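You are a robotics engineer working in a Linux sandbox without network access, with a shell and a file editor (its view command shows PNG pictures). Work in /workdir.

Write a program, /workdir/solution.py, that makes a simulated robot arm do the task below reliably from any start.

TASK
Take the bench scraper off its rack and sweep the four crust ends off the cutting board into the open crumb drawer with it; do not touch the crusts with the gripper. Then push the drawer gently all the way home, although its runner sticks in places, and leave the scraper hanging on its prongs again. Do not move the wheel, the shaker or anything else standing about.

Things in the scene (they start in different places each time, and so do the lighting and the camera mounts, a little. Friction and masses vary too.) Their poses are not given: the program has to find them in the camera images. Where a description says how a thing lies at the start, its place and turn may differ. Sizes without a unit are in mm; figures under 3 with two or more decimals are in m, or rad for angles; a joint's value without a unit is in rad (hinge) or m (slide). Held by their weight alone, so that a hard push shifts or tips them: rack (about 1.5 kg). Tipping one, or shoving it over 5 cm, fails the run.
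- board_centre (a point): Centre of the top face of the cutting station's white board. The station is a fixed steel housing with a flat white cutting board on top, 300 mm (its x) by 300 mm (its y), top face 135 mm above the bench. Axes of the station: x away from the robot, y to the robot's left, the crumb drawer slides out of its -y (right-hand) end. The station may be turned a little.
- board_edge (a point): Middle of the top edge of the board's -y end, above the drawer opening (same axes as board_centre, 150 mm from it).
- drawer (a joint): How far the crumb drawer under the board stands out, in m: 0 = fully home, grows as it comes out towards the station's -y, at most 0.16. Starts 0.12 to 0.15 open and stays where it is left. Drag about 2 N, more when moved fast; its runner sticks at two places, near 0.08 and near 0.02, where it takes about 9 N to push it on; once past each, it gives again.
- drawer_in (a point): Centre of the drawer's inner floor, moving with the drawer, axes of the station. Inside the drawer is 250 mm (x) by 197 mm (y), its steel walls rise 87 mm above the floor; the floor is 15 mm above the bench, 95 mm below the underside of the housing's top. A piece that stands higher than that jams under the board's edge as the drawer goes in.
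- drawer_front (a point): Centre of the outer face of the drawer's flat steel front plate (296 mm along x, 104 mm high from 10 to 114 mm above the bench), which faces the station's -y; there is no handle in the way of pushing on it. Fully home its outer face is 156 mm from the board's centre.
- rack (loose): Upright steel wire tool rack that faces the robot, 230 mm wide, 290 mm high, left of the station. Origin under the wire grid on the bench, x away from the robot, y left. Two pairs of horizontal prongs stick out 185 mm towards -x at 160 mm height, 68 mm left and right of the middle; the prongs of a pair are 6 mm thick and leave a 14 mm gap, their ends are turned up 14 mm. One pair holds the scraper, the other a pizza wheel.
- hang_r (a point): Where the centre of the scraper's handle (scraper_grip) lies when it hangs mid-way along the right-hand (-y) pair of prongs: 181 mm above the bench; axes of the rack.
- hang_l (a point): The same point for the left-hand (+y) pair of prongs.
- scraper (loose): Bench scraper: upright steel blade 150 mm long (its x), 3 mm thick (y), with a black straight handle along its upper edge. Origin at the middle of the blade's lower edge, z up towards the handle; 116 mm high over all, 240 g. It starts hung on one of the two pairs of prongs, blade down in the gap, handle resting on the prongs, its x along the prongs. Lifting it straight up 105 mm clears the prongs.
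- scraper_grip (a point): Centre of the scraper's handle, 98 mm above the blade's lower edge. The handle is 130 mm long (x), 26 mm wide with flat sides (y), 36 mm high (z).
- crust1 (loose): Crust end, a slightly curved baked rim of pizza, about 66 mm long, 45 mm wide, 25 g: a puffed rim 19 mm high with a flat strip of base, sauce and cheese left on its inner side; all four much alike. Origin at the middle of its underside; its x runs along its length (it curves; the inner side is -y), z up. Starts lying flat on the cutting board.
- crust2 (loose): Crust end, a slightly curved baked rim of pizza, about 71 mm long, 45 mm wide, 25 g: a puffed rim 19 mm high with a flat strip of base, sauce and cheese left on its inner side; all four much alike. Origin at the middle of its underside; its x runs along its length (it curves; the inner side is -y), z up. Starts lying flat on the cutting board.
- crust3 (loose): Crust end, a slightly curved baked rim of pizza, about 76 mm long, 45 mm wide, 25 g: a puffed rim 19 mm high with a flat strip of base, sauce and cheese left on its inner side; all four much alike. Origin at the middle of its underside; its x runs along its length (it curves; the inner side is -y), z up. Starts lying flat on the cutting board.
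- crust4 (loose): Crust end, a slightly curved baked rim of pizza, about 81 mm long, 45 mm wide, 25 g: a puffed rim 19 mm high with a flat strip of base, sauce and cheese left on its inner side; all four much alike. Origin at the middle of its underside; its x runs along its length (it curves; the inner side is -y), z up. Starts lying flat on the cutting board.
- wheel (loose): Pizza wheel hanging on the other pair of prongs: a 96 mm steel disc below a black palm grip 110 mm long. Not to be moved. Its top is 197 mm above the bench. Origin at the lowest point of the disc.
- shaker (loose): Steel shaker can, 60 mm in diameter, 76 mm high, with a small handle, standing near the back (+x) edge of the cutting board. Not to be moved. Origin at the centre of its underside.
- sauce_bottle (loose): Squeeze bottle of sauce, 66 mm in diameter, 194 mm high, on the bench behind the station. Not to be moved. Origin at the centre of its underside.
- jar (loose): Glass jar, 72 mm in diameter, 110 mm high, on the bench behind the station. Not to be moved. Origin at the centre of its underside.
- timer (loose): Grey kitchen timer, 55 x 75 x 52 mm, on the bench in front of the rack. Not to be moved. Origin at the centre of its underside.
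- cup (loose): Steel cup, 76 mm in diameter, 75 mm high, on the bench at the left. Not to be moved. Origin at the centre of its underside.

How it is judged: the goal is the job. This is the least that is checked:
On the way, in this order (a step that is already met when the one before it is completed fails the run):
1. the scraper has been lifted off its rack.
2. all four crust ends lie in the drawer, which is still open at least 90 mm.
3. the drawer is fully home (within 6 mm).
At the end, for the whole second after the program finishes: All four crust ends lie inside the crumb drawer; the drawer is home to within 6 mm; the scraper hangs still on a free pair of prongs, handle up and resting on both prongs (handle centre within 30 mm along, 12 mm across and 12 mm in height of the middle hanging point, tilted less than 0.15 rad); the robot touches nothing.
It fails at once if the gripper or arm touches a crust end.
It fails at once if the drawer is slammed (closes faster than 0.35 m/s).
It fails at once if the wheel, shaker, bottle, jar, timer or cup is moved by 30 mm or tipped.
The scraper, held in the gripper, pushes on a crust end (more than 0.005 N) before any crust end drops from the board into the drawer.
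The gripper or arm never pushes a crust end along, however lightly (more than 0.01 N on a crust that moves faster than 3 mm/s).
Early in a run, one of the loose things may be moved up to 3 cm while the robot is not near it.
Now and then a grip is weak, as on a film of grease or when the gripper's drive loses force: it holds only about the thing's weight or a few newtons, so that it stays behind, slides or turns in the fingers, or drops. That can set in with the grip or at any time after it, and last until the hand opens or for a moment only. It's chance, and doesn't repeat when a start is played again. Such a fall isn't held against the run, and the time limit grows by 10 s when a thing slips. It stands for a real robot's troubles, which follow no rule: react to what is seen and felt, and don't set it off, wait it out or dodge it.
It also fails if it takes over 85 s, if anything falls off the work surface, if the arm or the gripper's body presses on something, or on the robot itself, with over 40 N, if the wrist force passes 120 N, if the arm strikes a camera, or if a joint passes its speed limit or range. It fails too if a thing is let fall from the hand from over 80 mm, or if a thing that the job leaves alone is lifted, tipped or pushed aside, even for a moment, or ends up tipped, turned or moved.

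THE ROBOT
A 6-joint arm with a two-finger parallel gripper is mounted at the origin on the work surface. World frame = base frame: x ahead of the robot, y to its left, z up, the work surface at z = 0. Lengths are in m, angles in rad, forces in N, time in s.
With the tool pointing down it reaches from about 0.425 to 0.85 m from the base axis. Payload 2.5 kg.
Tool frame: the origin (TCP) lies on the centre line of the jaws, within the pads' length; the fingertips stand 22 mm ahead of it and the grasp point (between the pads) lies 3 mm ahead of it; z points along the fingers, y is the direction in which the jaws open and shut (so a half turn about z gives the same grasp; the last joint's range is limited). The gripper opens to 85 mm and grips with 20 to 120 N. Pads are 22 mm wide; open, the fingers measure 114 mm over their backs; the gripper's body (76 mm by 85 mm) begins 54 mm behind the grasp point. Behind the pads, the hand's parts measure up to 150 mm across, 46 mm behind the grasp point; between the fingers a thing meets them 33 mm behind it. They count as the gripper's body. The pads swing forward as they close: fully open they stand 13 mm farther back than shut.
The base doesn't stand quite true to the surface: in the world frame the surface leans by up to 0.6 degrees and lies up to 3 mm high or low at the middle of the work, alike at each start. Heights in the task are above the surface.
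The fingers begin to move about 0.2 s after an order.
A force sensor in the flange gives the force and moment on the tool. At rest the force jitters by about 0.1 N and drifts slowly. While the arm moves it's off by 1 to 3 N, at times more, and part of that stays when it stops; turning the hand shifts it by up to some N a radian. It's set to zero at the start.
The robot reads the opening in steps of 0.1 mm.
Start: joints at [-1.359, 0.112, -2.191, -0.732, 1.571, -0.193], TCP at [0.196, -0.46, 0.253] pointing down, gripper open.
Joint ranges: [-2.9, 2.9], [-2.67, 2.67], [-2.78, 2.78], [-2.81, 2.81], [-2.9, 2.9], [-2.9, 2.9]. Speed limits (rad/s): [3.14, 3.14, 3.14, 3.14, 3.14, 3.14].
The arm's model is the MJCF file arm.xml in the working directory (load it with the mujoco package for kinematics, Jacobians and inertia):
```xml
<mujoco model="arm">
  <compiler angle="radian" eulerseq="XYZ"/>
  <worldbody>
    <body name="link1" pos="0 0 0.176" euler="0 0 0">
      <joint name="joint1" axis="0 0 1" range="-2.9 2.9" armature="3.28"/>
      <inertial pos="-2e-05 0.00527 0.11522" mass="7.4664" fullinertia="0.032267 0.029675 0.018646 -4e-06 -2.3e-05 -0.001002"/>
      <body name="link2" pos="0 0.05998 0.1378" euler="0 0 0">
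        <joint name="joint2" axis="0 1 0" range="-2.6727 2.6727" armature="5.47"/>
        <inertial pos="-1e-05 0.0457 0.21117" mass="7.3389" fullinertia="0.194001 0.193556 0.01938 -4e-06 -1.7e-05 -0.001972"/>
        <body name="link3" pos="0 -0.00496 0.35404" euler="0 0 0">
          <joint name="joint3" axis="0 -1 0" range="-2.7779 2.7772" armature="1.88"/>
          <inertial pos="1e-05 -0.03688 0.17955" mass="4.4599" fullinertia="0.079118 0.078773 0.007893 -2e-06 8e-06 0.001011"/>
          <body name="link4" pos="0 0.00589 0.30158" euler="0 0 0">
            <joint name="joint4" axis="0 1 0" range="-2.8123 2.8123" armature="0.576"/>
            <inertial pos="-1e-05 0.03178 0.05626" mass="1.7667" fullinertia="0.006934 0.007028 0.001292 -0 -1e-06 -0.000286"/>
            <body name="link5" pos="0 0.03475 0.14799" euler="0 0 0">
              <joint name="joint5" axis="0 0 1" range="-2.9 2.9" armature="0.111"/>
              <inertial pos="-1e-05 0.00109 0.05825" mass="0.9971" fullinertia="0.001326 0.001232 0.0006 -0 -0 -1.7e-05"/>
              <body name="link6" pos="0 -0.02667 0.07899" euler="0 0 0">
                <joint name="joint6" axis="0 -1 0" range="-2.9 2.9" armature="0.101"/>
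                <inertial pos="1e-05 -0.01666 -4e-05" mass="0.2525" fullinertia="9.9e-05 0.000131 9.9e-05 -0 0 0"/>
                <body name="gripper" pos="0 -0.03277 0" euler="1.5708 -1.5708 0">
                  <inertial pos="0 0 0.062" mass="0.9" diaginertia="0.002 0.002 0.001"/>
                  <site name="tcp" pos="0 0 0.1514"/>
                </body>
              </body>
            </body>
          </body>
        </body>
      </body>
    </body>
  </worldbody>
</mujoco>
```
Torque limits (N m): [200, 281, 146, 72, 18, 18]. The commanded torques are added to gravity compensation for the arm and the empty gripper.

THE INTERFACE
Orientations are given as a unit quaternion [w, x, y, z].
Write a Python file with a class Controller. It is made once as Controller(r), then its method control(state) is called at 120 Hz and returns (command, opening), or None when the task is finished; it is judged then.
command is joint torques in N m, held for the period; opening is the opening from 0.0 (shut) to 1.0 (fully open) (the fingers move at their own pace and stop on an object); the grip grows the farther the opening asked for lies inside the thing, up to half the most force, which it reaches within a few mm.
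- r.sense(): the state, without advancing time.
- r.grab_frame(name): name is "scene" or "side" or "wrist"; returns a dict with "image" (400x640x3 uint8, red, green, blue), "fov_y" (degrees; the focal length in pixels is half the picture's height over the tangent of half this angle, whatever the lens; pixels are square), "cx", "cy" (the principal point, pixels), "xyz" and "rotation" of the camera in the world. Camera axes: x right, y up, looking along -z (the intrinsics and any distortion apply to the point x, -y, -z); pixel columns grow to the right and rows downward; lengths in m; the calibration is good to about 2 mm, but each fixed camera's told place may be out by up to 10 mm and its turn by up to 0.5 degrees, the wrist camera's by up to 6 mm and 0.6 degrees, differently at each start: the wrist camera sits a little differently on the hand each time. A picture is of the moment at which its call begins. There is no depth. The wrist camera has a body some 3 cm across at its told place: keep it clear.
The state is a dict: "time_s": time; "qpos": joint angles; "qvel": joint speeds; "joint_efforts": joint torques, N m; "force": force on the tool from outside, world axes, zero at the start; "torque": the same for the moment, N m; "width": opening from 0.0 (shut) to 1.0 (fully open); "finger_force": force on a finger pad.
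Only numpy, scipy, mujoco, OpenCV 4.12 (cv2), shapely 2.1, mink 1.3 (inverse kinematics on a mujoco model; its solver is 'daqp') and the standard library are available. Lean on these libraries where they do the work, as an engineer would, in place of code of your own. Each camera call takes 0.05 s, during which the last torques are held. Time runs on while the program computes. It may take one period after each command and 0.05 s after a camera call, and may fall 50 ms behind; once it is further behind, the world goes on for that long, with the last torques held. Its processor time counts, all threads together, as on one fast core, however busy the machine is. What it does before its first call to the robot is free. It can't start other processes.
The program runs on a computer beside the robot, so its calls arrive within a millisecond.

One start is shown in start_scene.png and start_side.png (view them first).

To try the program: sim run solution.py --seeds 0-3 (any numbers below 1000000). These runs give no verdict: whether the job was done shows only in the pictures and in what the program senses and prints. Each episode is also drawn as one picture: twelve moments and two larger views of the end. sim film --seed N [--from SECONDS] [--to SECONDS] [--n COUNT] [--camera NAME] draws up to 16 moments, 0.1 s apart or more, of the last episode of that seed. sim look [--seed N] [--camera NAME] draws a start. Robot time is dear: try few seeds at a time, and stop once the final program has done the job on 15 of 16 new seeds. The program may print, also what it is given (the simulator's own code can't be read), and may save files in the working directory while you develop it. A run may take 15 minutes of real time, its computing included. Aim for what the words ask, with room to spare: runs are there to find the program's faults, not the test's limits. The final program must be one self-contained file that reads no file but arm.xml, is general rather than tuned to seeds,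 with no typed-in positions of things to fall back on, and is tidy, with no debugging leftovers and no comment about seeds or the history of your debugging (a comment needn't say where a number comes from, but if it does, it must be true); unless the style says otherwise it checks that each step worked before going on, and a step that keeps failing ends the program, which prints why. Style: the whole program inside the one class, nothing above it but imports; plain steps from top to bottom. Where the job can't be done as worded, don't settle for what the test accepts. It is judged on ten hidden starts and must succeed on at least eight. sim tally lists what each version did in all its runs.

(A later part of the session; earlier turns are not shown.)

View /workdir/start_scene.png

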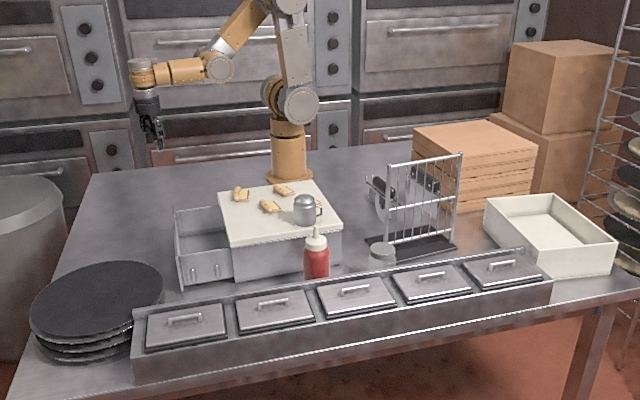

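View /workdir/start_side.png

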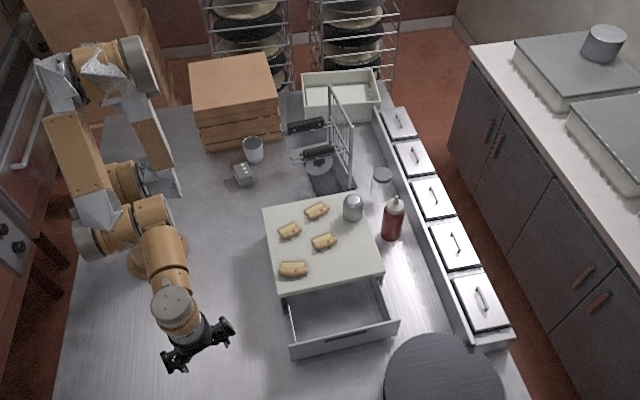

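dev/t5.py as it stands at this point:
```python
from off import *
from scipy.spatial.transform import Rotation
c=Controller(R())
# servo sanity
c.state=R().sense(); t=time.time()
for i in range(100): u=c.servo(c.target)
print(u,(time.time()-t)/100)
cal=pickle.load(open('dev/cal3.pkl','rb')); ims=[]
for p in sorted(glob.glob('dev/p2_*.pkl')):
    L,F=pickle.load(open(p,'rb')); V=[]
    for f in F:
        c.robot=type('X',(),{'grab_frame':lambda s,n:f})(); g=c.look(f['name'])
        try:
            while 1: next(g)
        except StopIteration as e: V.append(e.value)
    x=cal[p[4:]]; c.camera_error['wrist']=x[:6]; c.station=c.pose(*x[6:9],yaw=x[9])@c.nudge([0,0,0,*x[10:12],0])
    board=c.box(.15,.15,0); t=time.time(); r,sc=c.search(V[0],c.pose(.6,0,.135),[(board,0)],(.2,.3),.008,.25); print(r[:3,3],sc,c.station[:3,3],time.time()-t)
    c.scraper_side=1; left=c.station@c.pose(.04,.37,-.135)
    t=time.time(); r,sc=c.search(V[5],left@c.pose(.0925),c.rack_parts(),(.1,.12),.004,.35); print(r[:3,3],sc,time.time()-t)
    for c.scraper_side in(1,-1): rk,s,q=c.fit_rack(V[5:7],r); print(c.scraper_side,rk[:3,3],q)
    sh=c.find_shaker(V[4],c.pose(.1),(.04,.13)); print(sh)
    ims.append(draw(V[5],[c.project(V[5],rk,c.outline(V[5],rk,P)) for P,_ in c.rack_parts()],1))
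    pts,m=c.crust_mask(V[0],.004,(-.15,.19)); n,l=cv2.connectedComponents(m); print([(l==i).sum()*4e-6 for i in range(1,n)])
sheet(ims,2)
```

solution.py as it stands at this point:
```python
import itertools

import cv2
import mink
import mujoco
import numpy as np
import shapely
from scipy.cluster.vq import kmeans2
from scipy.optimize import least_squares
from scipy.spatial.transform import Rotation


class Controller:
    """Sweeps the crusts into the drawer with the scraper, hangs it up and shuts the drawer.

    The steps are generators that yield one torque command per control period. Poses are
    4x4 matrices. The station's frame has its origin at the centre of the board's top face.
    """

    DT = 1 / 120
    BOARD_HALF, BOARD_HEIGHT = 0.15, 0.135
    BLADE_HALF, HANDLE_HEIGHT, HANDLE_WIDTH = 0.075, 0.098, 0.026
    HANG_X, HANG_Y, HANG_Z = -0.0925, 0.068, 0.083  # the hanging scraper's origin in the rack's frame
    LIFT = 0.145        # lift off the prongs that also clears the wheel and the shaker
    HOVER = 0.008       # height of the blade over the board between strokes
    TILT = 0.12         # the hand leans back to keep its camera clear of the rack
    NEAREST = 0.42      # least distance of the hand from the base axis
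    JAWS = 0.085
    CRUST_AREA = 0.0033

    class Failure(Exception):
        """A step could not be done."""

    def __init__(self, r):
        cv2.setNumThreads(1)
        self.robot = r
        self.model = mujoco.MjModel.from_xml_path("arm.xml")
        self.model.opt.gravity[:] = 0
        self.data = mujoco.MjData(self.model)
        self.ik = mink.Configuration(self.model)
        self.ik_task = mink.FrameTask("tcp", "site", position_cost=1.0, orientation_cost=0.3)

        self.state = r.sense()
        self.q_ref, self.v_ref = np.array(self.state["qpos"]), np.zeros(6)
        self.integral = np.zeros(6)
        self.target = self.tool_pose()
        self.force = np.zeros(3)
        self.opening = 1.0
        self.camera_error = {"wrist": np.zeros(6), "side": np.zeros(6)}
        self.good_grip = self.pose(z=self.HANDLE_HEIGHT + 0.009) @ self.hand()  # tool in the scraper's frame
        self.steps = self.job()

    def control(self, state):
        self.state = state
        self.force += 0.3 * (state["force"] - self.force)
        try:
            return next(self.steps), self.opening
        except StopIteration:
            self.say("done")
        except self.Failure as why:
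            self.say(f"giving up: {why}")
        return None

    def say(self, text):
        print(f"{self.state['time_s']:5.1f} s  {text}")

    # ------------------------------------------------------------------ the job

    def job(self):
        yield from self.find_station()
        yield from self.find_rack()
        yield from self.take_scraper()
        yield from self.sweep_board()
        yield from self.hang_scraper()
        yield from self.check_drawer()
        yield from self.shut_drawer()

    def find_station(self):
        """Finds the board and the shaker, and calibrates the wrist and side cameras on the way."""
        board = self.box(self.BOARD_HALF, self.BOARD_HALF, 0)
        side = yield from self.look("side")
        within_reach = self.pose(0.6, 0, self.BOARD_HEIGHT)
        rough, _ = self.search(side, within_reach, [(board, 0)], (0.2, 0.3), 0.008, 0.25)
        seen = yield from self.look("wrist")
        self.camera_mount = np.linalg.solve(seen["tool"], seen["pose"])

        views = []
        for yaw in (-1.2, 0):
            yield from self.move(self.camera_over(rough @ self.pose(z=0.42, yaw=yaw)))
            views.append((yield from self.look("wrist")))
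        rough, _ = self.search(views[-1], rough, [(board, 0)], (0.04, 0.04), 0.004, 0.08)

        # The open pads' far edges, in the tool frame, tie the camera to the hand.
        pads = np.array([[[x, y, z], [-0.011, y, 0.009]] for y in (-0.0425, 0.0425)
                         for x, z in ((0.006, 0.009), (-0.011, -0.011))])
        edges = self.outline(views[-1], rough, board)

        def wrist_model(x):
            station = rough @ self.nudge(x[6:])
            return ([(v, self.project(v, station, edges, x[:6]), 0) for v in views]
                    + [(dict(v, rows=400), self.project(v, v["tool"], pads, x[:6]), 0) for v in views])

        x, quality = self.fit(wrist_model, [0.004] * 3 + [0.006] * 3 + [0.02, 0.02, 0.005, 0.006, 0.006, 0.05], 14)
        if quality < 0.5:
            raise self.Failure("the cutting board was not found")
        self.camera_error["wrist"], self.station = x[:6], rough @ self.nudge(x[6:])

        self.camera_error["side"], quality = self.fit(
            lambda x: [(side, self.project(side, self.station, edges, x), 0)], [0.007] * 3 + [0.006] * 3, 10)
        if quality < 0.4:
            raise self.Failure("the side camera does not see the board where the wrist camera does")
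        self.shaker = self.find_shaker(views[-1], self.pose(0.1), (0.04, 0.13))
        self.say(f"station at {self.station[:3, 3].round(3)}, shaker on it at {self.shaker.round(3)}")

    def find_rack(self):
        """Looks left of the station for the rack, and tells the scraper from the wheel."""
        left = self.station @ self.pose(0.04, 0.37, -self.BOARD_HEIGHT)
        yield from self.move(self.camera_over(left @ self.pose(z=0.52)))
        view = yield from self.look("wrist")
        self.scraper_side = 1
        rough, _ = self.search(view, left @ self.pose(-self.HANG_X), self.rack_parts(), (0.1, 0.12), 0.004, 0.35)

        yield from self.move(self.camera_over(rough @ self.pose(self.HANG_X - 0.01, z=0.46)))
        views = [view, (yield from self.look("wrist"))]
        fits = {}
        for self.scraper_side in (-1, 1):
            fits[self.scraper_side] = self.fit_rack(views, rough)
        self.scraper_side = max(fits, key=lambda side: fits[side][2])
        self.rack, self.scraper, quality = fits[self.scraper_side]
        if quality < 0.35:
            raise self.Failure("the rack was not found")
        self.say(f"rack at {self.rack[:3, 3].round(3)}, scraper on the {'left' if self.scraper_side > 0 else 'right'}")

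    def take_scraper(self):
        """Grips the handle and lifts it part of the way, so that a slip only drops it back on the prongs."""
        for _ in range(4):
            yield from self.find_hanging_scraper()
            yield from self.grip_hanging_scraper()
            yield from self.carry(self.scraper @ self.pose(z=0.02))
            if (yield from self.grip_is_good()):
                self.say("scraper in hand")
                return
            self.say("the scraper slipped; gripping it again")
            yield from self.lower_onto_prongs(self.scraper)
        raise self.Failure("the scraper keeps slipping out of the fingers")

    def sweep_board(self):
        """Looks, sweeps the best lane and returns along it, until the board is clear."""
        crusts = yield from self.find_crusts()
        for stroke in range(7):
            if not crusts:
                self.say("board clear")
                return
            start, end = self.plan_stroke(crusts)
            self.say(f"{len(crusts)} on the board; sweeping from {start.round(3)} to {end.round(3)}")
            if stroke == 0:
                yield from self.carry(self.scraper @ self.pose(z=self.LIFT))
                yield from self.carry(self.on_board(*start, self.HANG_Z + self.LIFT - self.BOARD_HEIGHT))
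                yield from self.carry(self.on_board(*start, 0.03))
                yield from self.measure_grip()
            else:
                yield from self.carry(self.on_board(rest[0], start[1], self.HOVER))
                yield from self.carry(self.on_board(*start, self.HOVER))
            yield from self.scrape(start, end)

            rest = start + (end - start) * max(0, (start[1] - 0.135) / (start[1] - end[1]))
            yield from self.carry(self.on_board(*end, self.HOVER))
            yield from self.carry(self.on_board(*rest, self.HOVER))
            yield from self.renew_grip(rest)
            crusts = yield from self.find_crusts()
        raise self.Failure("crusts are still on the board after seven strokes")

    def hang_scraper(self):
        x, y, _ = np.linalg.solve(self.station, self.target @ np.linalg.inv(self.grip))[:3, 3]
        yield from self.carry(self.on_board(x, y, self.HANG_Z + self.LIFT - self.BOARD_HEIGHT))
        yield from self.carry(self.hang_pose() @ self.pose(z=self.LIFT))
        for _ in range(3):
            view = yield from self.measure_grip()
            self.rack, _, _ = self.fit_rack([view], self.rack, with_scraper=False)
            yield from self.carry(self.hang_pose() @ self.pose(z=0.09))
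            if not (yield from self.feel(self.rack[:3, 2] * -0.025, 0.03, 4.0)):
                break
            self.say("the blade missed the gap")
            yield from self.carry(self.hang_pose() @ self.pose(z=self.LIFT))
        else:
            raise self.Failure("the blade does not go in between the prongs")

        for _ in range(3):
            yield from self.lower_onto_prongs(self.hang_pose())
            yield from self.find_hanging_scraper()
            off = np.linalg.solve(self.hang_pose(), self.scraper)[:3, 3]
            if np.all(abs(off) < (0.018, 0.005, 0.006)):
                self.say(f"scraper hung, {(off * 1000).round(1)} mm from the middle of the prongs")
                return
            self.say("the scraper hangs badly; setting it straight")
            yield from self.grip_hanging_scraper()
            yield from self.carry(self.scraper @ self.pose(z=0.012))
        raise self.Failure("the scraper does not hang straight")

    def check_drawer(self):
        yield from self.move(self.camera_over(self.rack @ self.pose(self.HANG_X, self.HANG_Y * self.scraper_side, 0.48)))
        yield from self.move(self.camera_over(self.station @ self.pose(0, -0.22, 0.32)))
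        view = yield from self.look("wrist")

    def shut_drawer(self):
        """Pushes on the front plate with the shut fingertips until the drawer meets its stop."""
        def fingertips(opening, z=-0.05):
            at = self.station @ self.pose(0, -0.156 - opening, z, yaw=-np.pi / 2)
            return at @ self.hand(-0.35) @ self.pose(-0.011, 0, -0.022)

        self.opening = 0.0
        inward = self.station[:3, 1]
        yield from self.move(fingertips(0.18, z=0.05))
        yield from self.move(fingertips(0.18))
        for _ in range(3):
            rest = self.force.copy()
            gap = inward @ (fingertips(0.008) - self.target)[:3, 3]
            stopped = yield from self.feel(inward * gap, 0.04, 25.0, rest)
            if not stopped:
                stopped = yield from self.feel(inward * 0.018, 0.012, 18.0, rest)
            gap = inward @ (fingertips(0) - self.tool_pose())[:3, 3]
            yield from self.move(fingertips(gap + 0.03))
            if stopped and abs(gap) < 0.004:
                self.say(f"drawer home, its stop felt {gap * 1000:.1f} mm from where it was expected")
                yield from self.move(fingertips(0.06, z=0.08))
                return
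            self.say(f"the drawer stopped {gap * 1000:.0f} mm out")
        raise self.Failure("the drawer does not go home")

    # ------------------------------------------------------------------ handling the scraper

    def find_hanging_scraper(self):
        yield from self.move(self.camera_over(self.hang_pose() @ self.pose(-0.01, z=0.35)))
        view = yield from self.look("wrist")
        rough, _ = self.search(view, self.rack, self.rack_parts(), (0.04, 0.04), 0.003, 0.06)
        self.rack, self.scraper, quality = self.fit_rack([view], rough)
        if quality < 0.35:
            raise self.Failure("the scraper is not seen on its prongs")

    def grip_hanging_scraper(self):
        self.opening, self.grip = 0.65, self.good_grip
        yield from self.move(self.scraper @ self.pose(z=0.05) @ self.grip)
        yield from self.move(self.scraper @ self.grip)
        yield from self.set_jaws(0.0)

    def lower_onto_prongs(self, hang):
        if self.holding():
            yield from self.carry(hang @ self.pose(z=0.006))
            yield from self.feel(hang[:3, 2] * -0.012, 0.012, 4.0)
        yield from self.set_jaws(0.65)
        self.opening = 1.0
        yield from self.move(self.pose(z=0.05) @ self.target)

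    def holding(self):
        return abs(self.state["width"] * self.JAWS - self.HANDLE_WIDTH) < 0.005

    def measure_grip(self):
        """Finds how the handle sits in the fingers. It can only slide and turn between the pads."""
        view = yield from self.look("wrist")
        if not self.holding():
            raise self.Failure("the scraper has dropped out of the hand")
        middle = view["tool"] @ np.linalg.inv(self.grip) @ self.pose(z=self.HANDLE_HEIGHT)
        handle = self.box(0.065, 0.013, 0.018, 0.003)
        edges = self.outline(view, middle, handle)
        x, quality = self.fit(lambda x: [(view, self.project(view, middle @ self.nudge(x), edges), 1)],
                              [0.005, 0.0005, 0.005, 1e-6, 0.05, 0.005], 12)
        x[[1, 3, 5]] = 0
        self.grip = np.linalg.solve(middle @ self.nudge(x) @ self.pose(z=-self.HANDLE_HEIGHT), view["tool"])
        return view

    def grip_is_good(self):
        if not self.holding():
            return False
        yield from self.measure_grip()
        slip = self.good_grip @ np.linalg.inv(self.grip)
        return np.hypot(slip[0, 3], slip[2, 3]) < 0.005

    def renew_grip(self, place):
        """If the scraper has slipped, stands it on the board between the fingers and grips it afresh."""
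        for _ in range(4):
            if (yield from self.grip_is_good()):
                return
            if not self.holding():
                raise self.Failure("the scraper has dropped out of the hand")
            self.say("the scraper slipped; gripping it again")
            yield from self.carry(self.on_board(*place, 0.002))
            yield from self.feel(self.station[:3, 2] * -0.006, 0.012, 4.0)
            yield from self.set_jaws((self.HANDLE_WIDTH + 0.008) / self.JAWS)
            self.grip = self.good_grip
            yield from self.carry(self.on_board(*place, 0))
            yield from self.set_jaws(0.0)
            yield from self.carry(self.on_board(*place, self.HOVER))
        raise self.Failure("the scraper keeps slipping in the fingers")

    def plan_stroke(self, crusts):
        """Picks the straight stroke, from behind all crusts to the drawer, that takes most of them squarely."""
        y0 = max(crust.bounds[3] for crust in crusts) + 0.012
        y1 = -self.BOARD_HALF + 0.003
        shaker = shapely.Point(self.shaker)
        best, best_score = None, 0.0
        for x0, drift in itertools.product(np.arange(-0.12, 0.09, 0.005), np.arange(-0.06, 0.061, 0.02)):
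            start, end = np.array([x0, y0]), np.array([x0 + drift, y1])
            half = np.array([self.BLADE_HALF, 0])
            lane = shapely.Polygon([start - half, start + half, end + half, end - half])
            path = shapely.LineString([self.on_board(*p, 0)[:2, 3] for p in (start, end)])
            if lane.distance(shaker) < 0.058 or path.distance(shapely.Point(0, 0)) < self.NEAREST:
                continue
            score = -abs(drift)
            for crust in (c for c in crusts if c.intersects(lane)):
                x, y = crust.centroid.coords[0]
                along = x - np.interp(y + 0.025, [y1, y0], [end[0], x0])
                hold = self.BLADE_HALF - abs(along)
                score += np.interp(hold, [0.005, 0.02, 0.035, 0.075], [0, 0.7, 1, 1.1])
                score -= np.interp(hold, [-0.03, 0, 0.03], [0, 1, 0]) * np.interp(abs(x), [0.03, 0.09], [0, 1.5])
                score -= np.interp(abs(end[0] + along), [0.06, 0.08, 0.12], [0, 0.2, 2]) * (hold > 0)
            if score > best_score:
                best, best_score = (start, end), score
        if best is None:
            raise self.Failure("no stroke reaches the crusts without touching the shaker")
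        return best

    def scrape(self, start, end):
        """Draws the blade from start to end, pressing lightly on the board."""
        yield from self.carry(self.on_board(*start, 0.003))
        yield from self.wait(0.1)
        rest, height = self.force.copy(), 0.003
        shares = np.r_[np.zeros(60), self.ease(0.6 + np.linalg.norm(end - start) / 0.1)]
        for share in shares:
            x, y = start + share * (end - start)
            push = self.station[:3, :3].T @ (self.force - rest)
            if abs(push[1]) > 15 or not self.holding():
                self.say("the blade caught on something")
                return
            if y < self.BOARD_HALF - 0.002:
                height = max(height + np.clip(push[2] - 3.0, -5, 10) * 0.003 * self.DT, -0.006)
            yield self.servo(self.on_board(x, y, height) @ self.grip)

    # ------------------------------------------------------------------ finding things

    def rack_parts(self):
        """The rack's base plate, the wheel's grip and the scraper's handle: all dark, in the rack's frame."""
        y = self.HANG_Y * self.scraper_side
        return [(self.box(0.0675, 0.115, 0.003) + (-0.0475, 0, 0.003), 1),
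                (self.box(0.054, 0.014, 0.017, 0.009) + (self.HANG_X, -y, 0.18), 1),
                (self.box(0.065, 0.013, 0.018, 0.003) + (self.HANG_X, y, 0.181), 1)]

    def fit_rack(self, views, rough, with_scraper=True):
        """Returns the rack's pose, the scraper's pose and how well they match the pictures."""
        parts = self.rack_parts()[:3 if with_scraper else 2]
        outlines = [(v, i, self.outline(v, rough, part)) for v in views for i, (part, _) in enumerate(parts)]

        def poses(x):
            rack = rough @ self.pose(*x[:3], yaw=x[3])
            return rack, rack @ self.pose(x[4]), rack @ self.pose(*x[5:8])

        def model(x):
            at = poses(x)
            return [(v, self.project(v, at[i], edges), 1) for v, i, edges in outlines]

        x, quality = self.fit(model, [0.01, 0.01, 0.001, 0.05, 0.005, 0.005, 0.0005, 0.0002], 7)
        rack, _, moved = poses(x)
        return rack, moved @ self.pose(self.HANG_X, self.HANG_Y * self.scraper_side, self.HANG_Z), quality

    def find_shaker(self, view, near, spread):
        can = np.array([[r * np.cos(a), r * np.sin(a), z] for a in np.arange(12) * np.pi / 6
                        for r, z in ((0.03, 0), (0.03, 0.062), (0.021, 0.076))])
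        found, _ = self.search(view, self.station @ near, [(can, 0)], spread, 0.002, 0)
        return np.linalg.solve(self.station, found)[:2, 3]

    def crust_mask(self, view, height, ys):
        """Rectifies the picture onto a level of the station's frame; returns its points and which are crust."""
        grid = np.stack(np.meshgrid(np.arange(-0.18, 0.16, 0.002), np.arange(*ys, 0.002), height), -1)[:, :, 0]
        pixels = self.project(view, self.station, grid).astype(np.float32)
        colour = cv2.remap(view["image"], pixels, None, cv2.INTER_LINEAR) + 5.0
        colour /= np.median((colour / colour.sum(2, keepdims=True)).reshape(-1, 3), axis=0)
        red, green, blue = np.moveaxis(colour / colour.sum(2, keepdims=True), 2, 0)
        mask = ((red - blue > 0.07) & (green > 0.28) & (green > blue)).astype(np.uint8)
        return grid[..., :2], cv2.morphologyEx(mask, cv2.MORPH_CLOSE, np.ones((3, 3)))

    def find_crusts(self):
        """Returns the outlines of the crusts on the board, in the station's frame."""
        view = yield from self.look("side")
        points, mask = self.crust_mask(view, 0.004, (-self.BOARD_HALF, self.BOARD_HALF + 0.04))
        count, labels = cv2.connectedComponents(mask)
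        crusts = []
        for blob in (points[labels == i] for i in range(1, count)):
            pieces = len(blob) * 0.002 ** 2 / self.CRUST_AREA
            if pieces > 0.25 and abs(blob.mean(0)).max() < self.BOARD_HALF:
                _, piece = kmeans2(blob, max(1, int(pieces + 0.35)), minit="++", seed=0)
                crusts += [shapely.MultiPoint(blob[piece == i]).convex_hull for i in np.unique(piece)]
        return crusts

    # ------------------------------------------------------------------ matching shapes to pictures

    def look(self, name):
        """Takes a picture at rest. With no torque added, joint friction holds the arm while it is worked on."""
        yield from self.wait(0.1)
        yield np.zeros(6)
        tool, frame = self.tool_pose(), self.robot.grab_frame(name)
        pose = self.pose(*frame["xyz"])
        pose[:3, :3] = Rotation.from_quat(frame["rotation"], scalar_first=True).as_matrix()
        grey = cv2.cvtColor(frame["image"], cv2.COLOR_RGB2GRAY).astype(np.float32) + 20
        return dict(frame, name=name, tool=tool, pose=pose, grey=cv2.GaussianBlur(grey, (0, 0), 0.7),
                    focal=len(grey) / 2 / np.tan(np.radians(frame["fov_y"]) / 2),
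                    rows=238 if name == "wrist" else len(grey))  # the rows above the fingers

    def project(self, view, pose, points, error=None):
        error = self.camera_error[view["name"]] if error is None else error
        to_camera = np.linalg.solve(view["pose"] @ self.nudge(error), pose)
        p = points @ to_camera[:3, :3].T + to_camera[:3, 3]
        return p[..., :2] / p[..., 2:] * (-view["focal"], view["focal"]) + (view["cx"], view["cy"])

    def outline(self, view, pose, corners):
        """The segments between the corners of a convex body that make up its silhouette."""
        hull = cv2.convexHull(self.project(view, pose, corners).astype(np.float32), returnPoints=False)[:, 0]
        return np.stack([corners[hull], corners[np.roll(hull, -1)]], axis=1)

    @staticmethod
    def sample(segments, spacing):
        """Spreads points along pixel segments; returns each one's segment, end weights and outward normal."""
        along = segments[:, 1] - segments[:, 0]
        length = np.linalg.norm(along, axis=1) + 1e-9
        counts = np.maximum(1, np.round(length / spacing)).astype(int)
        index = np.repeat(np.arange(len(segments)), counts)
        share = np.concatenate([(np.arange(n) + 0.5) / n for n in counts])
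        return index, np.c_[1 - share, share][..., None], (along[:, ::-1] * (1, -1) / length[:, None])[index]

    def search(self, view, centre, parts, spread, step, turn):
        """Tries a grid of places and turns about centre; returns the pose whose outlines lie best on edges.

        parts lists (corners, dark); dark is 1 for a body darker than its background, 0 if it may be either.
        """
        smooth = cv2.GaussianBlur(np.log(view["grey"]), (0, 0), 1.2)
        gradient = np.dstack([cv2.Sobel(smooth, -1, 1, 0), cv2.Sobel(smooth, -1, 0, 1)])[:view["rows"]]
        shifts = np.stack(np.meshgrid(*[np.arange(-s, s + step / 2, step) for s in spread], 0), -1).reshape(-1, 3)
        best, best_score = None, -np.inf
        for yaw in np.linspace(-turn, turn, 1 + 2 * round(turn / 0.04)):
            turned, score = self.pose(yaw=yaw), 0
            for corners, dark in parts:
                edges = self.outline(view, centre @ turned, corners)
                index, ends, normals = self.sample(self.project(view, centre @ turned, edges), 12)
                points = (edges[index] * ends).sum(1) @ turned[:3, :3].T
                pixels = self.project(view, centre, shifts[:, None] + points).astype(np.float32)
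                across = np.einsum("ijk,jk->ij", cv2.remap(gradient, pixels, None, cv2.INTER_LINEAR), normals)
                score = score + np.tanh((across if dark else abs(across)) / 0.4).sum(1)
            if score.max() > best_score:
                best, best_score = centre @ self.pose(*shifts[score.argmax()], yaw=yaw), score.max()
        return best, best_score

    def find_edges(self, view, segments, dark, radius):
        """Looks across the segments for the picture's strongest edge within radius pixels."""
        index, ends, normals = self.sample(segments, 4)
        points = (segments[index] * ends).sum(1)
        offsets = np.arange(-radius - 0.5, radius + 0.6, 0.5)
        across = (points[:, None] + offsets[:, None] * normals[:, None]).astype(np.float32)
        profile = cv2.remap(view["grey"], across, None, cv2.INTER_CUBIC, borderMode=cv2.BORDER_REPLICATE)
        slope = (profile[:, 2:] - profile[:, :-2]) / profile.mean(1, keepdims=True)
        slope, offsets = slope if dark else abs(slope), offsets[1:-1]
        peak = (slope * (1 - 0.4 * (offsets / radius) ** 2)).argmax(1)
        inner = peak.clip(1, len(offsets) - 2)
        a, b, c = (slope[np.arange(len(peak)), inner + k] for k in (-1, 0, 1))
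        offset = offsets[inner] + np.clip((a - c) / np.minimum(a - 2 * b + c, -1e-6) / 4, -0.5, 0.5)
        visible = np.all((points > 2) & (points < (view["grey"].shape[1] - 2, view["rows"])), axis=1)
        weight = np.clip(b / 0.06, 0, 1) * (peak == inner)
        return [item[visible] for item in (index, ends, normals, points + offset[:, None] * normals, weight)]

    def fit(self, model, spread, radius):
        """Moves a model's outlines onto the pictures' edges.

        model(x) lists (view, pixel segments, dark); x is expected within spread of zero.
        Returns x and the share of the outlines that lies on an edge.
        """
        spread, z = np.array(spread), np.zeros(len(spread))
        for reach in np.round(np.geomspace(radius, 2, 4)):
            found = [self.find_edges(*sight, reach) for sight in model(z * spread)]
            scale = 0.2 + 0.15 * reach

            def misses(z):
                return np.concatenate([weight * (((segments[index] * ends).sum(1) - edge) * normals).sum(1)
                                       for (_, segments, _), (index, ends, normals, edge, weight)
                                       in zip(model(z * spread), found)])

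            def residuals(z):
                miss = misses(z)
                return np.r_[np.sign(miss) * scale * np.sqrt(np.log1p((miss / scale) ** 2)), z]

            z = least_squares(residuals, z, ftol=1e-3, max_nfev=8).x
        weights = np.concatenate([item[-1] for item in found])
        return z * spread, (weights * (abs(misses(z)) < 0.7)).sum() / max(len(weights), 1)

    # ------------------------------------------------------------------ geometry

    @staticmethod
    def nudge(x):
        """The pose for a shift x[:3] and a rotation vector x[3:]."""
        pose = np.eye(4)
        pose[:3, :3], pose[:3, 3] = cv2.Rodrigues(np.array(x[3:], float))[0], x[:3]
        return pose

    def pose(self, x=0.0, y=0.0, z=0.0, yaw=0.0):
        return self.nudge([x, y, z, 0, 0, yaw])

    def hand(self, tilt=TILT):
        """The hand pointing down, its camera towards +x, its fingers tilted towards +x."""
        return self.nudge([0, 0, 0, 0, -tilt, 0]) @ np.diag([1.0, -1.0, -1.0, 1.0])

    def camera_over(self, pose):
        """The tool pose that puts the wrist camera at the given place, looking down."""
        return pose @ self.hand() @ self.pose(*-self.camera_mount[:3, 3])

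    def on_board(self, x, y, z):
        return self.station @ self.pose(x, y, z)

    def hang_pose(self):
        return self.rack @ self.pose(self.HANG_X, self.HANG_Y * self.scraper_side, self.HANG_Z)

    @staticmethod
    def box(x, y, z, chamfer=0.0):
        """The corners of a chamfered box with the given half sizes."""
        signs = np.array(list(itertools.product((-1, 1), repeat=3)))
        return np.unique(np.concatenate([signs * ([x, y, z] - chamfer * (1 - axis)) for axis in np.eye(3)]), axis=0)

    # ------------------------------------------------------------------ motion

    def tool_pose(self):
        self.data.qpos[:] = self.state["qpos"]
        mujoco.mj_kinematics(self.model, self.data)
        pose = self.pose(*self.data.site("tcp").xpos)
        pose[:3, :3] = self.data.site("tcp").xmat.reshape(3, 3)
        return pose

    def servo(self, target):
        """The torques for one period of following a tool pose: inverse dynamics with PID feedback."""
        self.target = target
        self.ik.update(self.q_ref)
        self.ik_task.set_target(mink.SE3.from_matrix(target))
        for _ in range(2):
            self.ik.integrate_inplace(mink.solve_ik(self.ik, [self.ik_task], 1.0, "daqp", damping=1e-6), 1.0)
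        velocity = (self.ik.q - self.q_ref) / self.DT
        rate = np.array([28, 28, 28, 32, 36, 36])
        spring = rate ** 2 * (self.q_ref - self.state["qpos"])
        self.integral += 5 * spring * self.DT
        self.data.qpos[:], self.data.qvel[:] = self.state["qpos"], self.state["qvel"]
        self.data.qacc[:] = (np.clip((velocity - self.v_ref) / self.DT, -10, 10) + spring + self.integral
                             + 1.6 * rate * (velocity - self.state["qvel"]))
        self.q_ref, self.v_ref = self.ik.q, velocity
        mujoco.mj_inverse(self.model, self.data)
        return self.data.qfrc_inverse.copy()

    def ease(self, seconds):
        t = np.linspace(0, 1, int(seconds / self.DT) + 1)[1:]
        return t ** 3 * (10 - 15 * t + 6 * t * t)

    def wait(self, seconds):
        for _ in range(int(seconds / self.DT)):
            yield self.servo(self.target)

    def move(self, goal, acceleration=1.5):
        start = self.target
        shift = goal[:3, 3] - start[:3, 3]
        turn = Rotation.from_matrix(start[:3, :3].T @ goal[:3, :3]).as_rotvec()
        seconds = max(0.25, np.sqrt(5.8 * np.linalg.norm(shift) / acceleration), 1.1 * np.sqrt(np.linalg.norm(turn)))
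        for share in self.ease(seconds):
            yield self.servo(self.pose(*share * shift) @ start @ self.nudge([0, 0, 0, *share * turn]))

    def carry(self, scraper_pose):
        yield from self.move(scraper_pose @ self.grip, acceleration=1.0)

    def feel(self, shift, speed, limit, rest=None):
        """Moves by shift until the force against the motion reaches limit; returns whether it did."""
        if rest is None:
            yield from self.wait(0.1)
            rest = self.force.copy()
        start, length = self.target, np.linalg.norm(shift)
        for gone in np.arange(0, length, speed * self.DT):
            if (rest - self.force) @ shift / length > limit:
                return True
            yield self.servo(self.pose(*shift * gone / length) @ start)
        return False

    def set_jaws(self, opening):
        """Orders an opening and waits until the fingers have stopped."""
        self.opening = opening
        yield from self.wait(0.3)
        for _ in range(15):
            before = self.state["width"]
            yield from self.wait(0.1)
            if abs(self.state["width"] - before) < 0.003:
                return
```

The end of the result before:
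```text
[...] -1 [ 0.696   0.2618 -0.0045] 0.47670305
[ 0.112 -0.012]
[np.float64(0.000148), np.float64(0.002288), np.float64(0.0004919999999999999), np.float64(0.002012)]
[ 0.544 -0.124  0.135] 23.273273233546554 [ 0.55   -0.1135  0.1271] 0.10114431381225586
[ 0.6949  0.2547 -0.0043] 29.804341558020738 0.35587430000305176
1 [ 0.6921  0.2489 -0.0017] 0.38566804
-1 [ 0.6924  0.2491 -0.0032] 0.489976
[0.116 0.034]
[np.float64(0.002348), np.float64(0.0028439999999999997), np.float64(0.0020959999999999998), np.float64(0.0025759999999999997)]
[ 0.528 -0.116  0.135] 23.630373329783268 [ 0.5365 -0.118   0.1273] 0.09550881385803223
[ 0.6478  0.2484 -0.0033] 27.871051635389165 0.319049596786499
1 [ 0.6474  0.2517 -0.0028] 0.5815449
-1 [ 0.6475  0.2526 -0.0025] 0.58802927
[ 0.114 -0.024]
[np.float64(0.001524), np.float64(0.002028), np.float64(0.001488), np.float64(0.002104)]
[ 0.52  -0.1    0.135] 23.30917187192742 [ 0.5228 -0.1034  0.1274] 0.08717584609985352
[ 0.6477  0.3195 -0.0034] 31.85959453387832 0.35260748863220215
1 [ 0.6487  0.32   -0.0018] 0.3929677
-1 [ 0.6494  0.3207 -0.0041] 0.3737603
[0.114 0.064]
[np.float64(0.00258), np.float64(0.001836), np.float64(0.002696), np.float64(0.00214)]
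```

```bash
cd /workdir; cat >> dev/t5.py <<'E'
ims=[]
for p in sorted(glob.glob('dev/p2_*.pkl')):
    L,F=pickle.load(open(p,'rb')); f=F[0]; c.robot=type('X',(),{'grab_frame':lambda s,n:f})(); g=c.look('side')
    try:
        while 1: next(g)
    except StopIteration as e: v=e.value
    x=cal[p[4:]];c.station=c.pose(*x[6:9],yaw=x[9])
    grid = np.stack(np.meshgrid(np.arange(-0.18, 0.16, 0.002), np.arange(-.15,.19, 0.002), 0.004), -1)[:, :, 0]
    im=cv2.remap(v['image'],c.project(v,c.station,grid).astype('f4'),None,1); col=im+5.; col/=np.median((col/col.sum(2,keepdims=True)).reshape(-1,3),axis=0); n=col/col.sum(2,keepdims=True)
    pts,m=c.crust_mask(v,.004,(-.15,.19))
    g3=lambda a:np.dstack([np.clip(a,0,255).astype('u1')]*3)
    ims.append(cv2.resize(np.hstack([im[...,::-1],g3((n[...,0]-n[...,2])*1000),g3(m*255)]),None,fx=1.8,fy=1.8))
sheet(ims,2,'dev/o1.png')
E
python dev/t5.py >/dev/null
```

View /workdir/dev/o.png

View /workdir/dev/o1.png

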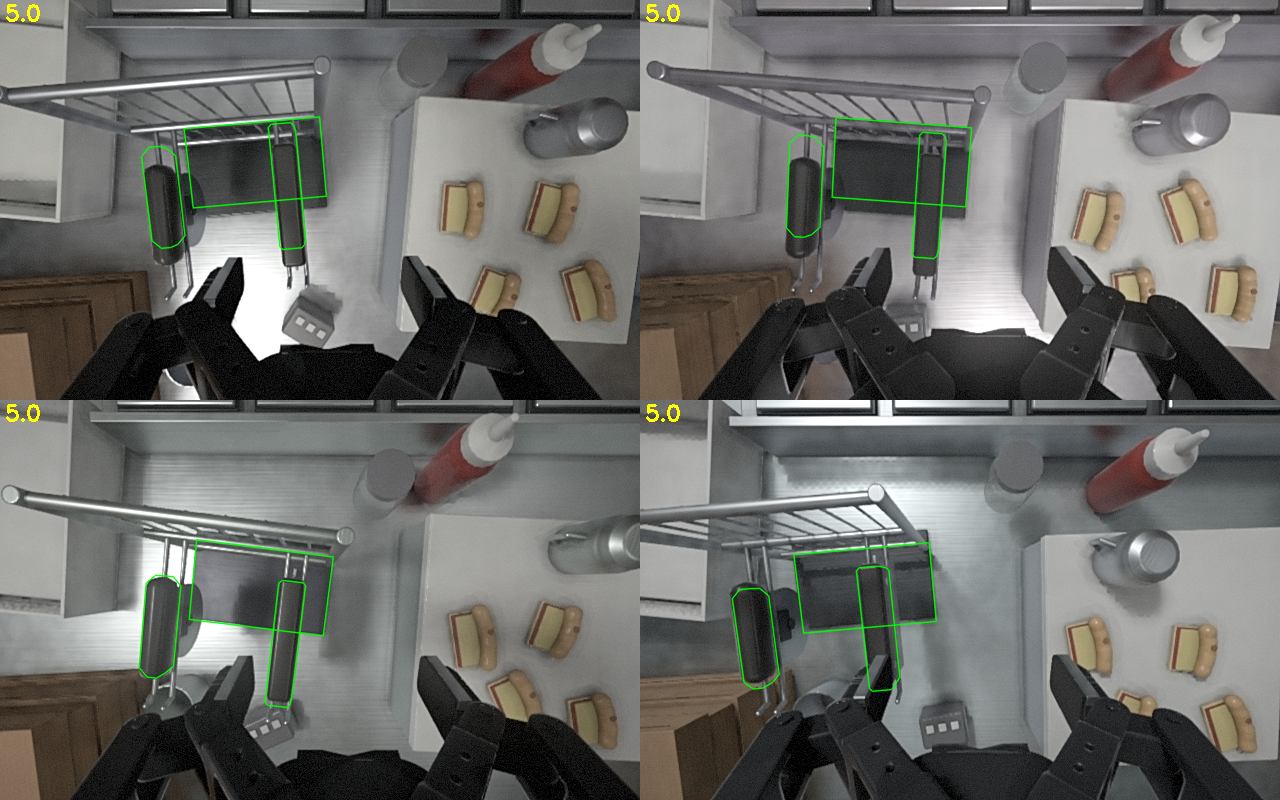

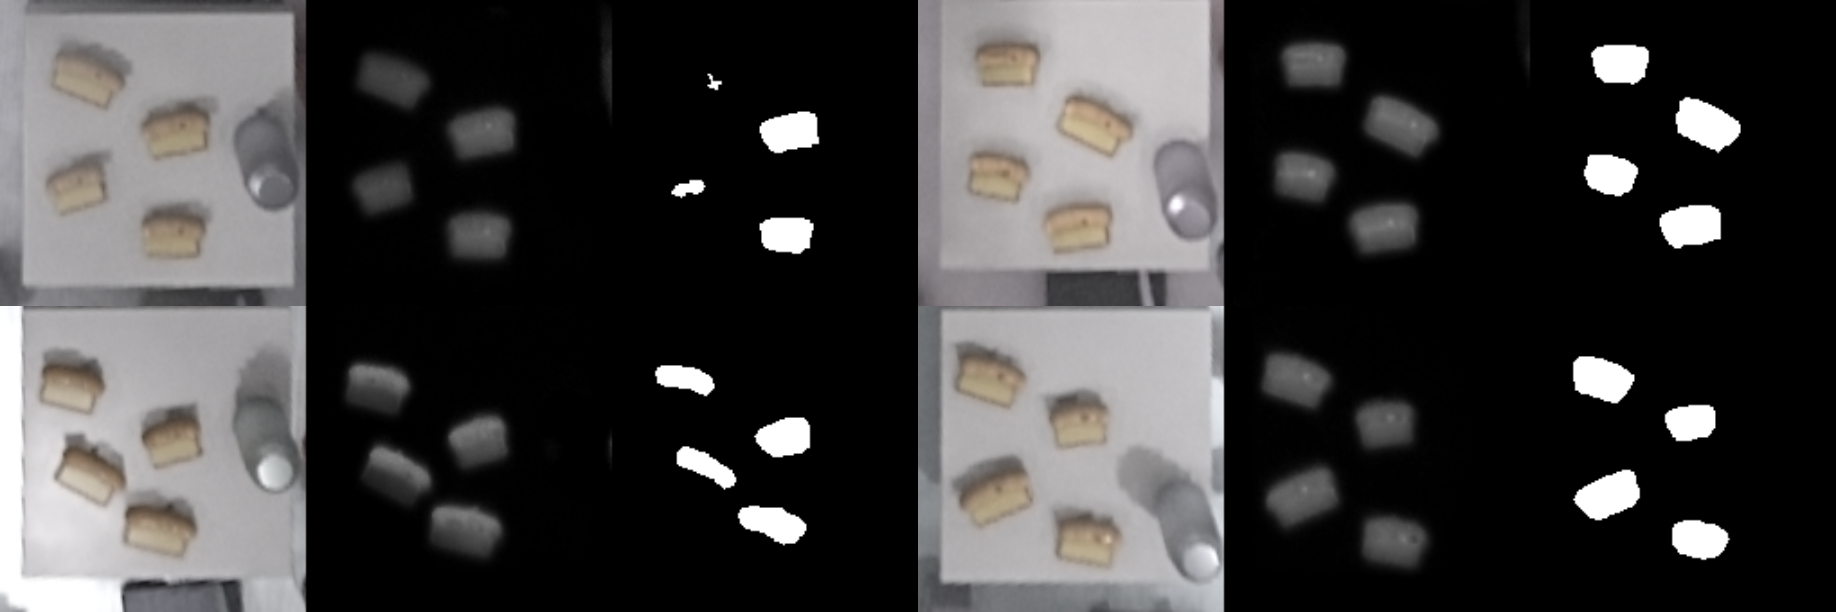

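```bash
cd /workdir; python - <<'E'
s=open('solution.py').read()
def rep(a,b,n=1):
    global s
    assert s.count(a)>=1,a
    s=s.replace(a,b)
rep('''board = self.box(self.BOARD_HALF, self.BOARD_HALF, 0)
        side = yield from self.look("side")
        within_reach = self.pose(0.6, 0, self.BOARD_HEIGHT)
        rough, _ = self.search(side, within_reach, [(board, 0)], (0.2, 0.3), 0.008, 0.25)''','''side = yield from self.look("side")
        within_reach = self.pose(0.6, 0, self.BOARD_HEIGHT)
        edges = self.outline(side, within_reach, self.box(self.BOARD_HALF, self.BOARD_HALF, 0))
        rough = self.search(side, within_reach, edges, 0, (0.2, 0.3), 0.008, 0.25)''')
rep("rough, _ = self.search(views[-1], rough, [(board, 0)], (0.04","rough = self.search(views[-1], rough, edges, 0, (0.04")
rep('''        edges = self.outline(views[-1], rough, board)
''','')
rep("rough, _ = self.search(view, left @ self.pose(-self.HANG_X), self.rack_parts(), (0.1, 0.12), 0.004, 0.35)","rough = self.search_rack(view, left @ self.pose(-self.HANG_X), (0.1, 0.12), 0.3)")
rep("rough, _ = self.search(view, self.rack, self.rack_parts(), (0.04, 0.04), 0.003, 0.06)","rough = self.search_rack(view, self.rack, (0.04, 0.04), 0.08)")
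a=s.index("    def rack_parts"); b=s.index("    def fit_rack")
s=s[:a]+'''    def rack_outlines(self, view, rack):
        """The rack's base plate, the wheel's grip and the scraper's handle: all dark, in the rack's frame."""
        y = self.HANG_Y * self.scraper_side
        parts = (self.box(0.0575, 0.115, 0.003) + (-0.0575, 0, 0.003),
                 self.box(0.054, 0.014, 0.017, 0.009) + (self.HANG_X, -y, 0.18),
                 self.box(0.065, 0.013, 0.018, 0.003) + (self.HANG_X, y, 0.181))
        outlines = [self.outline(view, rack, part) for part in parts]
        return [edges[edges[..., 0].min(1) < -0.01] for edges in outlines]  # the grid hides the plate's far edge

    def search_rack(self, view, near, spread, turn):
        return self.search(view, near, np.concatenate(self.rack_outlines(view, near)), 1, spread, 0.004, turn)

'''+s[b:]
rep('''        parts = self.rack_parts()[:3 if with_scraper else 2]
        outlines = [(v, i, self.outline(v, rough, part)) for v in views for i, (part, _) in enumerate(parts)]
''','''        outlines = [(v, i, edges) for v in views
                    for i, edges in enumerate(self.rack_outlines(v, rough)[:3 if with_scraper else 2])]
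''')
rep('''        found, _ = self.search(view, self.station @ near, [(can, 0)], spread, 0.002, 0)
''','''        near = self.station @ near
        found = self.search(view, near, self.outline(view, near, can), 0, spread, 0.002, 0)
''')
rep("mask = ((red - blue > 0.07) & (green > 0.28) & (green > blue))","mask = ((red - blue > 0.03) & (green - blue > 0.005))")
a=s.index("    def search(self"); b=s.index("    def find_edges")
s=s[:a]+'''    def search(self, view, centre, edges, dark, spread, step, turn):
        """Tries a grid of places and turns about centre; returns the pose whose outline lies best on edges.

        dark is 1 for a body that is darker than its background, 0 if it may be either.
        """
        smooth = cv2.GaussianBlur(np.log(view["grey"]), (0, 0), 1.2)
        gradient = np.dstack([cv2.Sobel(smooth, -1, 1, 0), cv2.Sobel(smooth, -1, 0, 1)])[:view["rows"]]
        shifts = np.stack(np.meshgrid(*[np.arange(-s, s + step / 2, step) for s in spread], 0), -1).reshape(-1, 3)
        best, best_score = None, -np.inf
        for yaw in np.linspace(-turn, turn, 1 + 2 * round(turn / 0.04)):
            turned = edges @ self.pose(yaw=yaw)[:3, :3].T
            index, ends, normals = self.sample(self.project(view, centre, turned), 12)
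            pixels = self.project(view, centre, shifts[:, None] + (turned[index] * ends).sum(1)).astype(np.float32)
            across = np.einsum("ijk,jk->ij", cv2.remap(gradient, pixels, None, cv2.INTER_LINEAR), normals)
            score = np.tanh((across if dark else abs(across)) / 0.4).mean(1)
            if score.max() > best_score:
                best, best_score = centre @ self.pose(*shifts[score.argmax()], yaw=yaw), score.max()
        return best

'''+s[b:]
open('solution.py','w').write(s)
E
cat > dev/survey.txt <<'E'
def _job(s):
    yield from s.find_station(); yield from s.find_rack(); yield from s.look('side'); yield from s.look('scene')
    yield from s.find_hanging_scraper()
Controller.job=_job
VERB=1
E
cat solution.py dev/wrap.py dev/survey.txt > dev/sv.py; sim run dev/sv.py --seeds 0,3,5,8,21,23 | grep -v drawn
```

```text
seed 0: ran (7.95 s, 0.32 s of it while the program computed)
  peaks (forces smoothed over 0.04 s; joint_speed as a share of its limit): {'wrist_N': 2.31, 'joint_speed': 0.7}
  printed:
          fit t=3.3 q=0.88 cpu=0.04 [-1.7, 2.0, -3.1, 5.9, -7.9, -4.0, 5.5, -0.6, -8.3, 2.1, -9.7, -12.5]
          fit t=3.3 q=0.92 cpu=0.01 [1.4, 1.4, 1.7, -2.2, -2.3, 4.6]
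      3.3 s  station at [ 0.534 -0.117  0.127], shaker on it at [0.11 0.01]
          fit t=5.5 q=0.49 cpu=0.07 [-0.7, -1.0, 1.0, 6.5, 4.2, 5.0, -0.2, -0.0]
          fit t=5.5 q=0.60 cpu=0.05 [-0.8, -3.1, 0.6, 3.9, -0.6, 1.8, 0.4, 0.0]
      5.5 s  rack at [ 0.668  0.295 -0.006], scraper on the left
          fit t=6.6 q=0.48 cpu=0.04 [0.4, -1.2, 0.9, -5.3, -0.4, 1.2, 0.0, -0.1]
      6.6 s  done
    saved 472
seed 3: ran (7.89 s, 0.31 s of it while the program computed)
  peaks (forces smoothed over 0.04 s; joint_speed as a share of its limit): {'wrist_N': 2.48, 'joint_speed': 0.7}
  printed:
          fit t=3.2 q=0.92 cpu=0.05 [0.5, -0.9, -4.5, 5.7, -4.0, -2.6, -0.6, -1.7, -7.8, 1.1, -4.4, 13.0]
          fit t=3.2 q=0.86 cpu=0.01 [-2.9, 1.7, 10.1, 0.1, 1.6, 1.0]
      3.2 s  station at [ 0.519 -0.114  0.127], shaker on it at [0.108 0.05 ]
          fit t=5.5 q=0.51 cpu=0.07 [2.3, 4.7, 0.4, 17.0, 2.7, 0.3, -0.5, -0.0]
          fit t=5.5 q=0.55 cpu=0.05 [2.3, 2.9, 0.0, 15.7, 0.7, -0.9, 0.3, -0.0]
      5.5 s  rack at [ 0.653  0.273 -0.007], scraper on the left
          fit t=6.5 q=0.49 cpu=0.04 [0.5, -0.8, 2.2, 0.3, 0.5, -0.2, 0.2, -0.0]
      6.5 s  done
    saved 94880
seed 5: ran (7.92 s, 0.26 s of it while the program computed)
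  peaks (forces smoothed over 0.04 s; joint_speed as a share of its limit): {'wrist_N': 2.13, 'joint_speed': 0.7}
  printed:
          fit t=3.3 q=0.86 cpu=0.05 [-0.4, -5.6, -1.1, 2.8, -0.1, 3.6, -6.5, 1.2, -8.0, 3.2, -10.3, -3.2]
          fit t=3.3 q=0.87 cpu=0.01 [0.6, -0.0, -3.3, -4.6, -1.8, -0.5]
      3.3 s  station at [ 0.521 -0.079  0.127], shaker on it at [0.112 0.074]
          fit t=5.6 q=0.51 cpu=0.05 [3.8, 2.9, -0.1, 12.4, -2.7, -3.8, -0.2, -0.0]
          fit t=5.6 q=0.55 cpu=0.04 [3.8, 1.4, 0.2, 11.8, -3.4, -0.4, -0.1, -0.0]
      5.6 s  rack at [ 0.635  0.26  -0.006], scraper on the left
          fit t=6.6 q=0.54 cpu=0.05 [0.1, -1.2, 1.0, -4.1, -3.0, -0.2, -0.1, -0.0]
      6.6 s  done
    saved 4095
seed 8: ran (7.93 s, 0.3 s of it while the program computed)
  peaks (forces smoothed over 0.04 s; joint_speed as a share of its limit): {'wrist_N': 2.5, 'joint_speed': 0.7}
  printed:
          fit t=3.3 q=0.92 cpu=0.05 [3.3, 0.5, -3.0, 5.1, 3.0, 6.2, -1.1, -0.1, -7.9, 7.3, -10.6, 18.1]
          fit t=3.3 q=0.81 cpu=0.01 [0.0, 4.7, -3.7, 2.8, 0.4, 3.5]
      3.3 s  station at [ 0.542 -0.104  0.127], shaker on it at [0.11  0.018]
          fit t=5.5 q=0.47 cpu=0.06 [1.5, 3.7, -1.0, 22.2, 0.0, -7.3, 0.4, -0.0]
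          fit t=5.5 q=0.59 cpu=0.05 [1.5, 2.6, -1.7, 23.8, -3.2, -2.5, -0.3, -0.1]
      5.5 s  rack at [ 0.687  0.223 -0.006], scraper on the left
          fit t=6.6 q=0.54 cpu=0.04 [3.7, -1.8, 1.4, -6.3, -2.3, -1.7, 0.0, -0.0]
      6.6 s  done
    saved 32731
seed 21: ran (7.93 s, 0.25 s of it while the program computed)
  peaks (forces smoothed over 0.04 s; joint_speed as a share of its limit): {'wrist_N': 2.27, 'joint_speed': 0.7}
  printed:
          fit t=3.3 q=0.91 cpu=0.06 [1.8, -1.9, -4.1, 1.3, 5.5, 0.0, -4.2, 0.6, -8.0, -0.6, -6.4, 0.1]
          fit t=3.3 q=0.94 cpu=0.01 [1.8, 5.9, 0.2, -1.5, -2.0, 4.8]
      3.3 s  station at [ 0.548 -0.111  0.127], shaker on it at [0.112 0.018]
          fit t=5.5 q=0.44 cpu=0.06 [-1.5, -1.3, 1.3, -10.1, 0.4, 4.1, -0.3, -0.0]
          fit t=5.5 q=0.61 cpu=0.05 [-1.6, -3.1, 0.9, -11.0, 2.8, 3.2, 0.4, 0.0]
      5.5 s  rack at [ 0.672  0.279 -0.007], scraper on the left
          fit t=6.6 q=0.54 cpu=0.04 [-2.9, -1.5, 1.4, -1.7, 6.1, 5.9, 0.6, -0.1]
      6.6 s  done
    saved 98821
seed 23: ran (7.8 s, 0.16 s of it while the program computed)
  peaks (forces smoothed over 0.04 s; joint_speed as a share of its limit): {'wrist_N': 2.29, 'joint_speed': 0.7}
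  printed:
          fit t=3.2 q=0.92 cpu=0.05 [0.9, 1.1, -6.1, 8.6, 2.8, 3.2, 1.4, 0.9, -8.1, 7.9, -5.3, 4.8]
          fit t=3.2 q=0.90 cpu=0.02 [4.2, 4.4, -2.3, -0.8, -5.3, -1.0]
      3.2 s  station at [ 0.53  -0.088  0.127], shaker on it at [0.11 0.  ]
          fit t=5.5 q=0.56 cpu=0.05 [-0.1, -0.8, -0.7, -27.3, -3.4, 0.8, 0.5, -0.0]
          fit t=5.5 q=0.47 cpu=0.04 [-0.1, -1.9, -0.8, -27.1, 2.5, -3.1, -0.3, -0.0]
      5.5 s  rack at [ 0.658  0.294 -0.005], scraper on the right
          fit t=6.5 q=0.56 cpu=0.04 [0.1, -2.4, 1.6, -38.0, -3.3, -0.0, -0.4, -0.1]
      6.5 s  done
    saved 29672
6 run
```

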